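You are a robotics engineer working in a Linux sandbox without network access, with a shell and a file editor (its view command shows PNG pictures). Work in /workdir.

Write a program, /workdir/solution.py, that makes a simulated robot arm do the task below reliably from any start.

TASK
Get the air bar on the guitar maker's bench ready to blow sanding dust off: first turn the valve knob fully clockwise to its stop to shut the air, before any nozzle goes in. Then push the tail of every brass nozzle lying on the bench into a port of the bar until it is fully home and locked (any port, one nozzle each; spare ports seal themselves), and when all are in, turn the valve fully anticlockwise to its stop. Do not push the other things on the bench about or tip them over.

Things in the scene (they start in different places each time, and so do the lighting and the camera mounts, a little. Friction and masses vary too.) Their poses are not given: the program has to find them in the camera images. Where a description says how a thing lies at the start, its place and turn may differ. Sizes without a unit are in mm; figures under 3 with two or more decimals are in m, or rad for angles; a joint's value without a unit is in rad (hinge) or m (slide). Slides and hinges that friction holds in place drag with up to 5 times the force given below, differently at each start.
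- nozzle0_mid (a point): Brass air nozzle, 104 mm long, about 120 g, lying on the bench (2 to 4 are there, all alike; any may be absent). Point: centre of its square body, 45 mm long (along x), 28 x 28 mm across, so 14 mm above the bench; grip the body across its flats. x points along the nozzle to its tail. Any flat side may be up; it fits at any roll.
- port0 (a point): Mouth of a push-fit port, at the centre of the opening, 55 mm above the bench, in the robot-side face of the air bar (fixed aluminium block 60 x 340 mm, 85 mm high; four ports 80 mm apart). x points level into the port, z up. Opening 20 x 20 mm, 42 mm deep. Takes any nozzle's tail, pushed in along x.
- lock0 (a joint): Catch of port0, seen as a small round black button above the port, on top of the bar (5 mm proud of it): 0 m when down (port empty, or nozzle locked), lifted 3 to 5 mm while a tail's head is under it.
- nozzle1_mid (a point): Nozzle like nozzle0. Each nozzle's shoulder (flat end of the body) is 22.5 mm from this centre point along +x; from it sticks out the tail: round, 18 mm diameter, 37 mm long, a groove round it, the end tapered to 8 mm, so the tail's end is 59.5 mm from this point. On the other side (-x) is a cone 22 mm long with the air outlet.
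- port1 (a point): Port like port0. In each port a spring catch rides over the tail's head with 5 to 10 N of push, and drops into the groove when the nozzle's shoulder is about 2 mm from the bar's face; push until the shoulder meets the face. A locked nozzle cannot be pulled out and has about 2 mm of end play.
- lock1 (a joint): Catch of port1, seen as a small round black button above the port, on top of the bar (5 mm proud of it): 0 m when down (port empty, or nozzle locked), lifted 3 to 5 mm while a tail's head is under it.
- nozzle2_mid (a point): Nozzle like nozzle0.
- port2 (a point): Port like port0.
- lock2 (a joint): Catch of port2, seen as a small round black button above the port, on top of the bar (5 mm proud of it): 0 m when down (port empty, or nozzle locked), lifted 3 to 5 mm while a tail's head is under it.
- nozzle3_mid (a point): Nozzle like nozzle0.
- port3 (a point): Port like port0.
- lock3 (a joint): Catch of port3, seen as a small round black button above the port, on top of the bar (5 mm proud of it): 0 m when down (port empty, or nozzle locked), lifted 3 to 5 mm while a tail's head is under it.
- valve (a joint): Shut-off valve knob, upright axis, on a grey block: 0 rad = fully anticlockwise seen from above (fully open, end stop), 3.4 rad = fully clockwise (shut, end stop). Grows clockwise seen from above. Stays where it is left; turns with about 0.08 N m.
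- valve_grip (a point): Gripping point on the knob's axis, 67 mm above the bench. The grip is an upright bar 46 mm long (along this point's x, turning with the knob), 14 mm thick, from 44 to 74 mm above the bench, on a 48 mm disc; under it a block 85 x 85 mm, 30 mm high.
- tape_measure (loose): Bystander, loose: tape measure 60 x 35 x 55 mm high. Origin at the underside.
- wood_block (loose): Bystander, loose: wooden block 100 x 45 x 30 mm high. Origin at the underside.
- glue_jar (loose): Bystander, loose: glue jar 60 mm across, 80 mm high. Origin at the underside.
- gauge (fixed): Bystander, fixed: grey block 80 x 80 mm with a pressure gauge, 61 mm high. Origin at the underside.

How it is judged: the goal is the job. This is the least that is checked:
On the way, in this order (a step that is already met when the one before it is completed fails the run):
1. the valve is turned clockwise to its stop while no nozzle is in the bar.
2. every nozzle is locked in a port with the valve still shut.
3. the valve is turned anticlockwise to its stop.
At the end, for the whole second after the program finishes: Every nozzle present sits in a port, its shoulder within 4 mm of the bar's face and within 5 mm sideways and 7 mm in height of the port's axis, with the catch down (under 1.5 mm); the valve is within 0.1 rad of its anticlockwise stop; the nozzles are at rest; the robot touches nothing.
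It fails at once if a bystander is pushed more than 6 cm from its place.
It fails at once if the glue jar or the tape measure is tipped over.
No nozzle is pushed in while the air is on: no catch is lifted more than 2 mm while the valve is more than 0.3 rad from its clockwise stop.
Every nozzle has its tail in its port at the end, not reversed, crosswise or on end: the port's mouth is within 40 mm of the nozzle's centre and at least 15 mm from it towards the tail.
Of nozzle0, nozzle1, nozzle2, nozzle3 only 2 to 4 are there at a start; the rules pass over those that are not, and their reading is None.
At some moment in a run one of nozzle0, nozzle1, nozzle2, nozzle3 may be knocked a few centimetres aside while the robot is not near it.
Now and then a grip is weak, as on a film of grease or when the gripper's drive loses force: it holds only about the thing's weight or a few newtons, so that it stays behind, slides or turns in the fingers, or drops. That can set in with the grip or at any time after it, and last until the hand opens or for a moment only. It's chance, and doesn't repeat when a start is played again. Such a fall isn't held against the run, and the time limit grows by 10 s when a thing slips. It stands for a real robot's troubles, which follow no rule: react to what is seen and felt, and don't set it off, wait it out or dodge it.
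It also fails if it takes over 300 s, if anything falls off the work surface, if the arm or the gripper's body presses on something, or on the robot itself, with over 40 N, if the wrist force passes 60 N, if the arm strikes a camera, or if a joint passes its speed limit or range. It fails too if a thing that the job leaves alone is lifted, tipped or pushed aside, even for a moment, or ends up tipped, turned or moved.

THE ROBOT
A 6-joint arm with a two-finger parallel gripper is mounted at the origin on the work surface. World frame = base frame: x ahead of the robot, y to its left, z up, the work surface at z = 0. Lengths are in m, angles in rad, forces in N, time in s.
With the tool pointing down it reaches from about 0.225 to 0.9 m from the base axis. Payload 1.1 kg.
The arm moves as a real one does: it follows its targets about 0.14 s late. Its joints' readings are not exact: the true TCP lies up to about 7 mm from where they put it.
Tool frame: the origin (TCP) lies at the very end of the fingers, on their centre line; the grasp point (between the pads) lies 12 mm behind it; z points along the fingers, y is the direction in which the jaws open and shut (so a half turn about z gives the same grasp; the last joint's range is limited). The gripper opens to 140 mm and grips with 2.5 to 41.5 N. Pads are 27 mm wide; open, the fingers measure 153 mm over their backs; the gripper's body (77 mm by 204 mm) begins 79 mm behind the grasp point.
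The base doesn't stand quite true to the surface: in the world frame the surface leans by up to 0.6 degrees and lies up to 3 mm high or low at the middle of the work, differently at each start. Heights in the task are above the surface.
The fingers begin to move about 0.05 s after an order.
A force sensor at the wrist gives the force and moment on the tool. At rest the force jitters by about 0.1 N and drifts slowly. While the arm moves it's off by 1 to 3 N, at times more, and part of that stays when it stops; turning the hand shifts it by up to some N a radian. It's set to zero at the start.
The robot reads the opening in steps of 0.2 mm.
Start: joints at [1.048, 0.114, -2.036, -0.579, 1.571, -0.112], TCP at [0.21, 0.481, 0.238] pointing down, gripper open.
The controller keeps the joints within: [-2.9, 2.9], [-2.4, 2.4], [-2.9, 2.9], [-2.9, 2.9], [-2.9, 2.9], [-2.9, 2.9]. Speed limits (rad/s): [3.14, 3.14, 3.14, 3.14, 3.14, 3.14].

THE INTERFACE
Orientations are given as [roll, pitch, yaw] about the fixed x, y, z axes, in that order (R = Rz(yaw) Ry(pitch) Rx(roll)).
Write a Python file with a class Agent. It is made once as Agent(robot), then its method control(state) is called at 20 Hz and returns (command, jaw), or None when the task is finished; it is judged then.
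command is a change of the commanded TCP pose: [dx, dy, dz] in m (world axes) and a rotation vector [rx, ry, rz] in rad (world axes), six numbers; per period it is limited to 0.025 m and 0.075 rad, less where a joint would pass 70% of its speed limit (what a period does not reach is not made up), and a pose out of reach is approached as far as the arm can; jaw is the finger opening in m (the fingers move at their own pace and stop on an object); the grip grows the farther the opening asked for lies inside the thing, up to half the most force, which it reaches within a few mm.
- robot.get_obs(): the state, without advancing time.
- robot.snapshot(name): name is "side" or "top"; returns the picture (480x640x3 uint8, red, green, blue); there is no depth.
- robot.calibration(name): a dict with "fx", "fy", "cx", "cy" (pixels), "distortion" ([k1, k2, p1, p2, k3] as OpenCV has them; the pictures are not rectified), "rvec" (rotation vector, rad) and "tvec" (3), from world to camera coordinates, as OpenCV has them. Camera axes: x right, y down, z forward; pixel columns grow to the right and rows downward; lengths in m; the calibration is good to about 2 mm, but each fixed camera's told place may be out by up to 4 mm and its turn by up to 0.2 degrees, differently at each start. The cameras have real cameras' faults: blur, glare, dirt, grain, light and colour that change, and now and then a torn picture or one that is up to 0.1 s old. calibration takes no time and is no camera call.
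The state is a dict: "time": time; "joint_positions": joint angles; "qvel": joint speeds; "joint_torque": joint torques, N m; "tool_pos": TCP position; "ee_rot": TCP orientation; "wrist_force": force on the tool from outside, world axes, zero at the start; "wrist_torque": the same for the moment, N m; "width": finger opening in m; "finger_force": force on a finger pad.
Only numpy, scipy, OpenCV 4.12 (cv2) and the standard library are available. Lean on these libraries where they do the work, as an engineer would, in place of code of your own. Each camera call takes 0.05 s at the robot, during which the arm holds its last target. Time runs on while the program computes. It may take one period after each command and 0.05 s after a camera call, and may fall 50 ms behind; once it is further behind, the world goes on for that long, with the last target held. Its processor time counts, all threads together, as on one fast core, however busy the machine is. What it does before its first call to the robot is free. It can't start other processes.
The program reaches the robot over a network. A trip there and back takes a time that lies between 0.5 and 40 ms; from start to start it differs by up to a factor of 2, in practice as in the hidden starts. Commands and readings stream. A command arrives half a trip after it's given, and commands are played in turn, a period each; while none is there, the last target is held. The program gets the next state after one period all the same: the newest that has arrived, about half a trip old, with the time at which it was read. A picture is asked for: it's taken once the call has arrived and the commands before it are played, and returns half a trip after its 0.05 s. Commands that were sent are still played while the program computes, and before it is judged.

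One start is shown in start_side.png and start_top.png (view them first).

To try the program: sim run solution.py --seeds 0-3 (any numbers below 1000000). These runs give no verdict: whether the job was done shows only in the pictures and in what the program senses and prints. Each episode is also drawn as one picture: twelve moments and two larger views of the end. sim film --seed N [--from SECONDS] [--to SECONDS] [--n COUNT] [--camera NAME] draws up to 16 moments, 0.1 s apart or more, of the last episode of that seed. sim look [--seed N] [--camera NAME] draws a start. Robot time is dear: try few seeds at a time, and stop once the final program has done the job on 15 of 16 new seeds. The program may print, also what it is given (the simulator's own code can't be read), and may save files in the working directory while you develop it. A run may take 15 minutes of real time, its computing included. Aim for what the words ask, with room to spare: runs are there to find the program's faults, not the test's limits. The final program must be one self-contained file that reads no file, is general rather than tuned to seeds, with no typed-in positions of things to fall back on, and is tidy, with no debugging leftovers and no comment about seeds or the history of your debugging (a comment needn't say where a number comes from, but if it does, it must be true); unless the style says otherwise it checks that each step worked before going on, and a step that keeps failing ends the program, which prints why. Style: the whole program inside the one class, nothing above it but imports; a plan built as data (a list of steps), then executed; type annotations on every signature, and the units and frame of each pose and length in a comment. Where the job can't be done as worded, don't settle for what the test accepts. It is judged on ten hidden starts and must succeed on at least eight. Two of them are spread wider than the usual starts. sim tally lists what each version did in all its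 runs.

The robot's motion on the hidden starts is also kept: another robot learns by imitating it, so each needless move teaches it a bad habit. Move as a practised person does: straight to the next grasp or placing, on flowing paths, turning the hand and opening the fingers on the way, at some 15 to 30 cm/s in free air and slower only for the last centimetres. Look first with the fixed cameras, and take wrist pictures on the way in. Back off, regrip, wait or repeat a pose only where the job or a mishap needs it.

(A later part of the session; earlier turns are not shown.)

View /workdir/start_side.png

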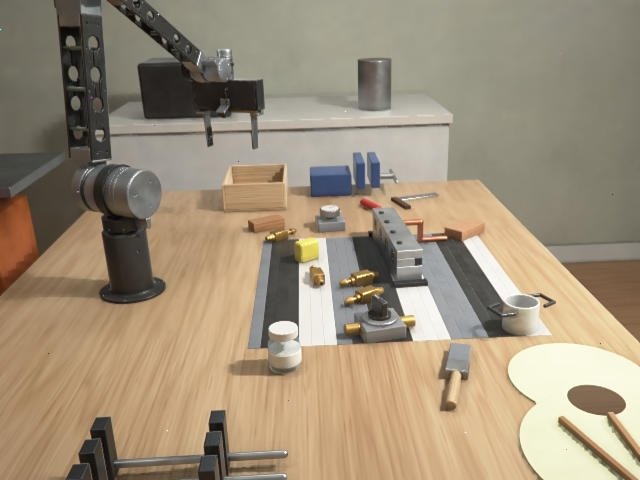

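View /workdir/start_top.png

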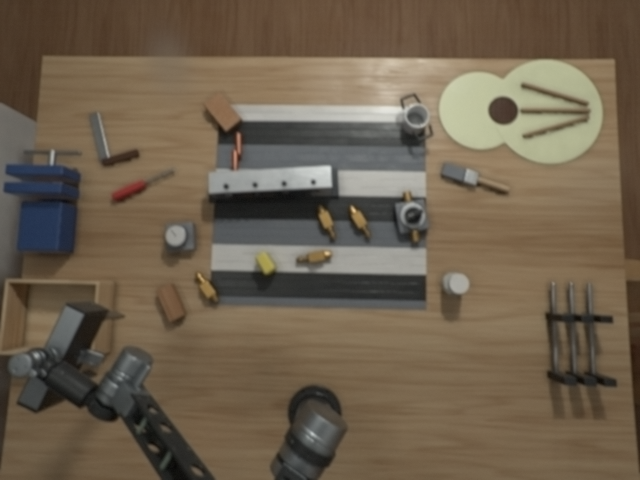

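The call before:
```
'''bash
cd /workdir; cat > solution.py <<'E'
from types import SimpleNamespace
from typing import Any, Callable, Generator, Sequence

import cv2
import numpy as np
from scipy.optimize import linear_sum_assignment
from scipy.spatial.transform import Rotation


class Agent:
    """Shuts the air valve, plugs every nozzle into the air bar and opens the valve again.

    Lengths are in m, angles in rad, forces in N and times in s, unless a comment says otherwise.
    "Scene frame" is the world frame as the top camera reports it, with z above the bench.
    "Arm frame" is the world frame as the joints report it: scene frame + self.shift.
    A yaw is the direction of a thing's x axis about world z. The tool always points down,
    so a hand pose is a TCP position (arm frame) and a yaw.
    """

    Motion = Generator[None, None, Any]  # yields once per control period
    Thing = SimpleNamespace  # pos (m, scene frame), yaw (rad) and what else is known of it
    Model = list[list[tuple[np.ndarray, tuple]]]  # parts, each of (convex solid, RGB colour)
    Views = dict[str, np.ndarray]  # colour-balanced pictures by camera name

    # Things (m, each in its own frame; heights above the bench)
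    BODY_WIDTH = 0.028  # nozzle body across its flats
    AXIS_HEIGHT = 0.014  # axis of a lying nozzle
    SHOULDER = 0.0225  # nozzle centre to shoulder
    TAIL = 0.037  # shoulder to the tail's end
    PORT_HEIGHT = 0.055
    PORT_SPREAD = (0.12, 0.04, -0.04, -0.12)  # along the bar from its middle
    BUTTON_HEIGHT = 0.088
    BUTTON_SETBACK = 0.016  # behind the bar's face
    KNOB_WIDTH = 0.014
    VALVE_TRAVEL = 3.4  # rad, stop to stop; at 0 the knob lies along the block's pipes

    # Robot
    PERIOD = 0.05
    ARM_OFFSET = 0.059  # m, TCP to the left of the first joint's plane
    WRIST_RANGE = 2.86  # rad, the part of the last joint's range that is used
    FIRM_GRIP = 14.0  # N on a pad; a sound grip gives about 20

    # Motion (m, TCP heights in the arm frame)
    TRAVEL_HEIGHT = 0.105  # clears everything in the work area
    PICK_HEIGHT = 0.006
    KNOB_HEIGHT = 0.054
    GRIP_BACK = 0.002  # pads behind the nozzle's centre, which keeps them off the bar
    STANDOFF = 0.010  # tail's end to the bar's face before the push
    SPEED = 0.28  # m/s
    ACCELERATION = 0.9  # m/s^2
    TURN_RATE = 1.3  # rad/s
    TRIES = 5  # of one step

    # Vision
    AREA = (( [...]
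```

```text
0 t 0.98 side [-1.6 -0.6] valve 0.51 1.21 tape (array([0.415, 0.038, 0.   ]), 0.38) crowd [0, 0, 0, 0]
      [0.588 0.203] 3.00 s 0.72 0.57 [-2.1 -1.4] ok
      [ 0.498 -0.278] 0.91 s 0.73 0.71 [-2.3 -1. ] ok
      [0.505 0.325] 6.19 s 0.62 0.45 [-5.8  7.3] FALSE
      [ 0.359 -0.317] -0.00 s 0.50 0.40 [2.5 8. ] FALSE
      upd 0.09 4 2
1 t 0.94 side [-0.   2.8] valve -0.54 1.73 tape (array([ 0.408, -0.011,  0.   ]), 0.33) crowd [0, 0, 0, 0]
      [ 0.546 -0.008] 2.89 s 0.72 0.60 [-0.   2.4] ok
      [ 0.514 -0.131] 0.63 s 0.74 0.64 [0.1 2.5] ok
      [ 0.413 -0.104] 4.31 s 0.72 0.58 [1.1 2.6] ok
      [0.432 0.127] 4.67 s 0.73 0.43 [0.5 2.9] ok
      [0.512 0.322] -0.10 s 0.64 0.41 [-1.9  5.5] FALSE
      upd 0.05 5 4
2 t 0.83 side [ 0.5 -0.3] valve -0.09 2.01 tape (array([0.384, 0.018, 0.   ]), 0.35) crowd [0, 0, 0, 0]
      [ 0.54  -0.074] 1.91 s 0.71 0.55 [-0.5 -1.4] ok
      [0.57  0.176] 2.04 s 0.72 0.51 [-1.1 -1.3] ok
      [ 0.409 -0.12 ] 0.39 s 0.67 0.61 [-0.3 -1.5] ok
      upd 0.04 3 3
3 t 0.86 side [2.9 3.4] valve -0.00 1.92 tape (array([0.476, 0.018, 0.   ]), 0.0) crowd [0, 0, 0, 0]
      [0.508 0.08 ] 0.07 s 0.74 0.56 [-8.   4.3] ok
      [0.456 0.224] 2.42 s 0.70 0.60 [2.1 1.7] ok
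      [ 0.417 -0.176] 3.96 s 0.72 0.71 [2.8 2. ] ok
      [ 0.494 -0.316] 0.08 s 0.62 0.35 [ 8. -8.] FALSE
      upd 0.05 4 3
4 t 0.98 side [-1.7  0. ] valve -0.39 1.70 tape (array([ 0.451, -0.034,  0.   ]), 2.9) crowd [0, 0, 0, 0]
      [0.565 0.003] 5.98 s 0.66 0.62 [-2.  -0.6] ok
      [0.401 0.227] 1.83 s 0.69 0.49 [-2.1 -1. ] ok
      [ 0.532 -0.21 ] 4.44 s 0.73 0.65 [-1.8 -0.7] ok
      [ 0.415 -0.171] 5.36 s 0.66 0.55 [-2.7  0.2] ok
      [0.493 0.327] 6.19 s 0.62 0.48 [-1.6  8. ] FALSE
      [ 0.386 -0.35 ] 6.04 s 0.52 0.36 [-8.   5.3] FALSE
      upd 0.07 6 4
5 t 0.88 side [ 0.4 -0.1] valve -0.55 1.89 tape (array([ 0.453, -0.032,  0.   ]), 0.0) crowd [0, 0, 5, 0]
      [0.525 0.109] 5.53 s 0.69 0.62 [-0.3 -1.2] ok
      [0.435 0.256] 3.19 s 0.70 0.64 [-0.5 -2.2] ok
      [ 0.462 -0.307] 1.57 s 0.65 0.66 [0.3 0.8] ok
      [ 0.557 -0.316] 0.07 s 0.45 0.45 [1.3 8. ] FALSE
      upd 0.08 4 3
6 t 0.93 side [ 1.1 -0.2] valve 0.25 1.99 tape (array([ 0.403, -0.035,  0.   ]), 0.0) crowd [0, 0, 0, 0]
      [0.525 0.223] 6.06 s 0.72 0.65 [ 1.8 -1.1] ok
      [0.568 0.024] 2.28 s 0.73 0.61 [ 0.8 -1.1] ok
      [ 0.461 -0.19 ] 3.95 s 0.63 0.67 [ 1.  -1.4] ok
      [0.463 0.017] 5.51 s 0.60 0.51 [ 0.2 -1.5] ok
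      [ 0.586 -0.451] 1.29 s 0.52 0.51 [ 8. -8.] FALSE
      upd 0.11 5 4
7 t 0.84 side [-0.1  2.7] valve -0.45 1.29 tape (array([0.373, 0.   , 0.   ]), 0.0) crowd [0, 0, 0, 0]
      [ 0.451 -0.034] 1.23 s 0.68 0.65 [0.1 1.8] ok
      [0.423 0.148] 2.33 s 0.71 0.64 [-0.5  1.6] ok
      upd 0.05 2 2
8 t 0.85 side [-1.3 -0.7] valve 0.65 1.52 tape (array([ 0.396, -0.138,  0.   ]), 2.73) crowd [0, 0, 0, 0]
      [0.43  0.012] 2.05 s 0.72 0.61 [-2.1 -0.7] ok
      [0.379 0.283] 2.61 s 0.67 0.55 [-1.9 -0.9] ok
      upd 0.04 2 2
9 t 0.85 side [-3.9  1. ] valve 0.68 2.25 tape (array([0.426, 0.02 , 0.   ]), 2.93) crowd [0, 0, 0, 0]
      [0.462 0.159] 3.55 s 0.68 0.53 [-4.5 -0.1] ok
      [ 0.466 -0.184] 1.27 s 0.70 0.54 [-4.9  0.1] ok
      [ 0.469 -0.301] 4.14 s 0.63 0.57 [-3.9 -0.7] ok
      [0.574 0.327] 0.28 s 0.60 0.54 [3.6 1.9] FALSE
      upd 0.09 4 3
10 t 0.88 side [-0.5 -1.6] valve -0.03 1.89 tape (array([ 0.394, -0.026,  0.   ]), 0.0) crowd [0, 0, 0, 0]
      [ 0.518 -0.111] -0.11 s 0.73 0.59 [-0.7 -3.1] ok
      [0.49  0.166] 4.34 s 0.74 0.51 [-1.1 -3.3] ok
      [0.464 0.035] 5.38 s 0.70 0.60 [-1.1 -3.1] ok
      [ 0.511 -0.319] 0.04 s 0.56 0.33 [ 3.1 -2.7] FALSE
      upd 0.05 4 3
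11 t 0.78 side [ 2.3 -0.2] valve -0.75 1.34 tape (array([0.478, 0.03 , 0.   ]), 0.24) crowd [0, 0, 0, 0]
      [ 0.57  -0.046] 4.30 s 0.78 0.61 [ 1.5 -1.1] ok
      [ 0.432 -0.134] 2.50 s 0.68 0.43 [ 2.4 -0.7] ok
      upd 0.05 2 2
12 t 0.93 side [-3.3 -0.9] valve -0.40 1.34 tape (array([ 0.362, -0.04 ,  0.   ]), 2.59) crowd [0, 0, 0, 0]
      [0.539 0.024] 5.31 s 0.72 0.62 [-3.6 -1.1] ok
      [0.514 0.173] 0.79 s 0.74 0.54 [-2.9 -0.3] ok
      [ 0.558 -0.157] 4.11 s 0.76 0.57 [-3.4 -2. ] ok
      [ 0.47  -0.021] 2.31 s 0.65 0.61 [-4.2 -0.3] ok
      upd 0.06 4 4
13 t 0.93 side [-1.7  0.6] valve -0.51 1.58 tape (array([ 0.377, -0.046,  0.   ]), 0.0) crowd [0, 0, 0, 0]
      [0.514 0.114] 6.02 s 0.74 0.58 [-2.3 -0.6] ok
      [ 0.508 -0.167] 1.30 s 0.71 0.61 [-2.5 -0.9] ok
      [0.468 0.004] 1.89 s 0.73 0.61 [-2.1 -0.4] ok
      [ 0.375 -0.251] 2.39 s 0.72 0.65 [-1.9 -1.5] ok
      [ 0.487 -0.337] 2.71 s 0.52 0.39 [ 3.1 -8. ] FALSE
      upd 0.05 5 4
14 t 0.92 side [0.3 2.6] valve 0.34 1.91 tape (array([0.504, 0.051, 0.   ]), 2.86) crowd [0, 19, 0, 0]
      [ 0.555 -0.118] 5.28 s 0.76 0.67 [-0.7  1.1] ok
      [0.49  0.144] 3.42 s 0.70 0.48 [3. 8.] ok
      [ 0.439 -0.023] 4.66 s 0.70 0.63 [-0.7  2. ] ok
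      [ 0.352 -0.274] 2.91 s 0.69 0.43 [0.3 1. ] ok
      [0.454 0.329] 3.27 s 0.66 0.43 [8.  4.6] FALSE
      upd 0.06 5 4
15 t 0.97 side [0.7 2.6] valve -0.07 2.02 tape (array([ 0.431, -0.059,  0.   ]), 0.0) crowd [0, 0, 0, 11]
      [0.446 0.047] 1.04 s 0.72 0.57 [-4.1  8. ] ok
      [0.359 0.265] 3.45 s 0.73 0.48 [0.3 0.8] ok
      [ 0.455 -0.059] 0.02 s 0.40 0.57 [-8.  1.] FALSE
      [ 0.372 -0.318] 0.10 s 0.58 0.44 [-0.3 -8. ] FALSE
      upd 0.11 4 2
```

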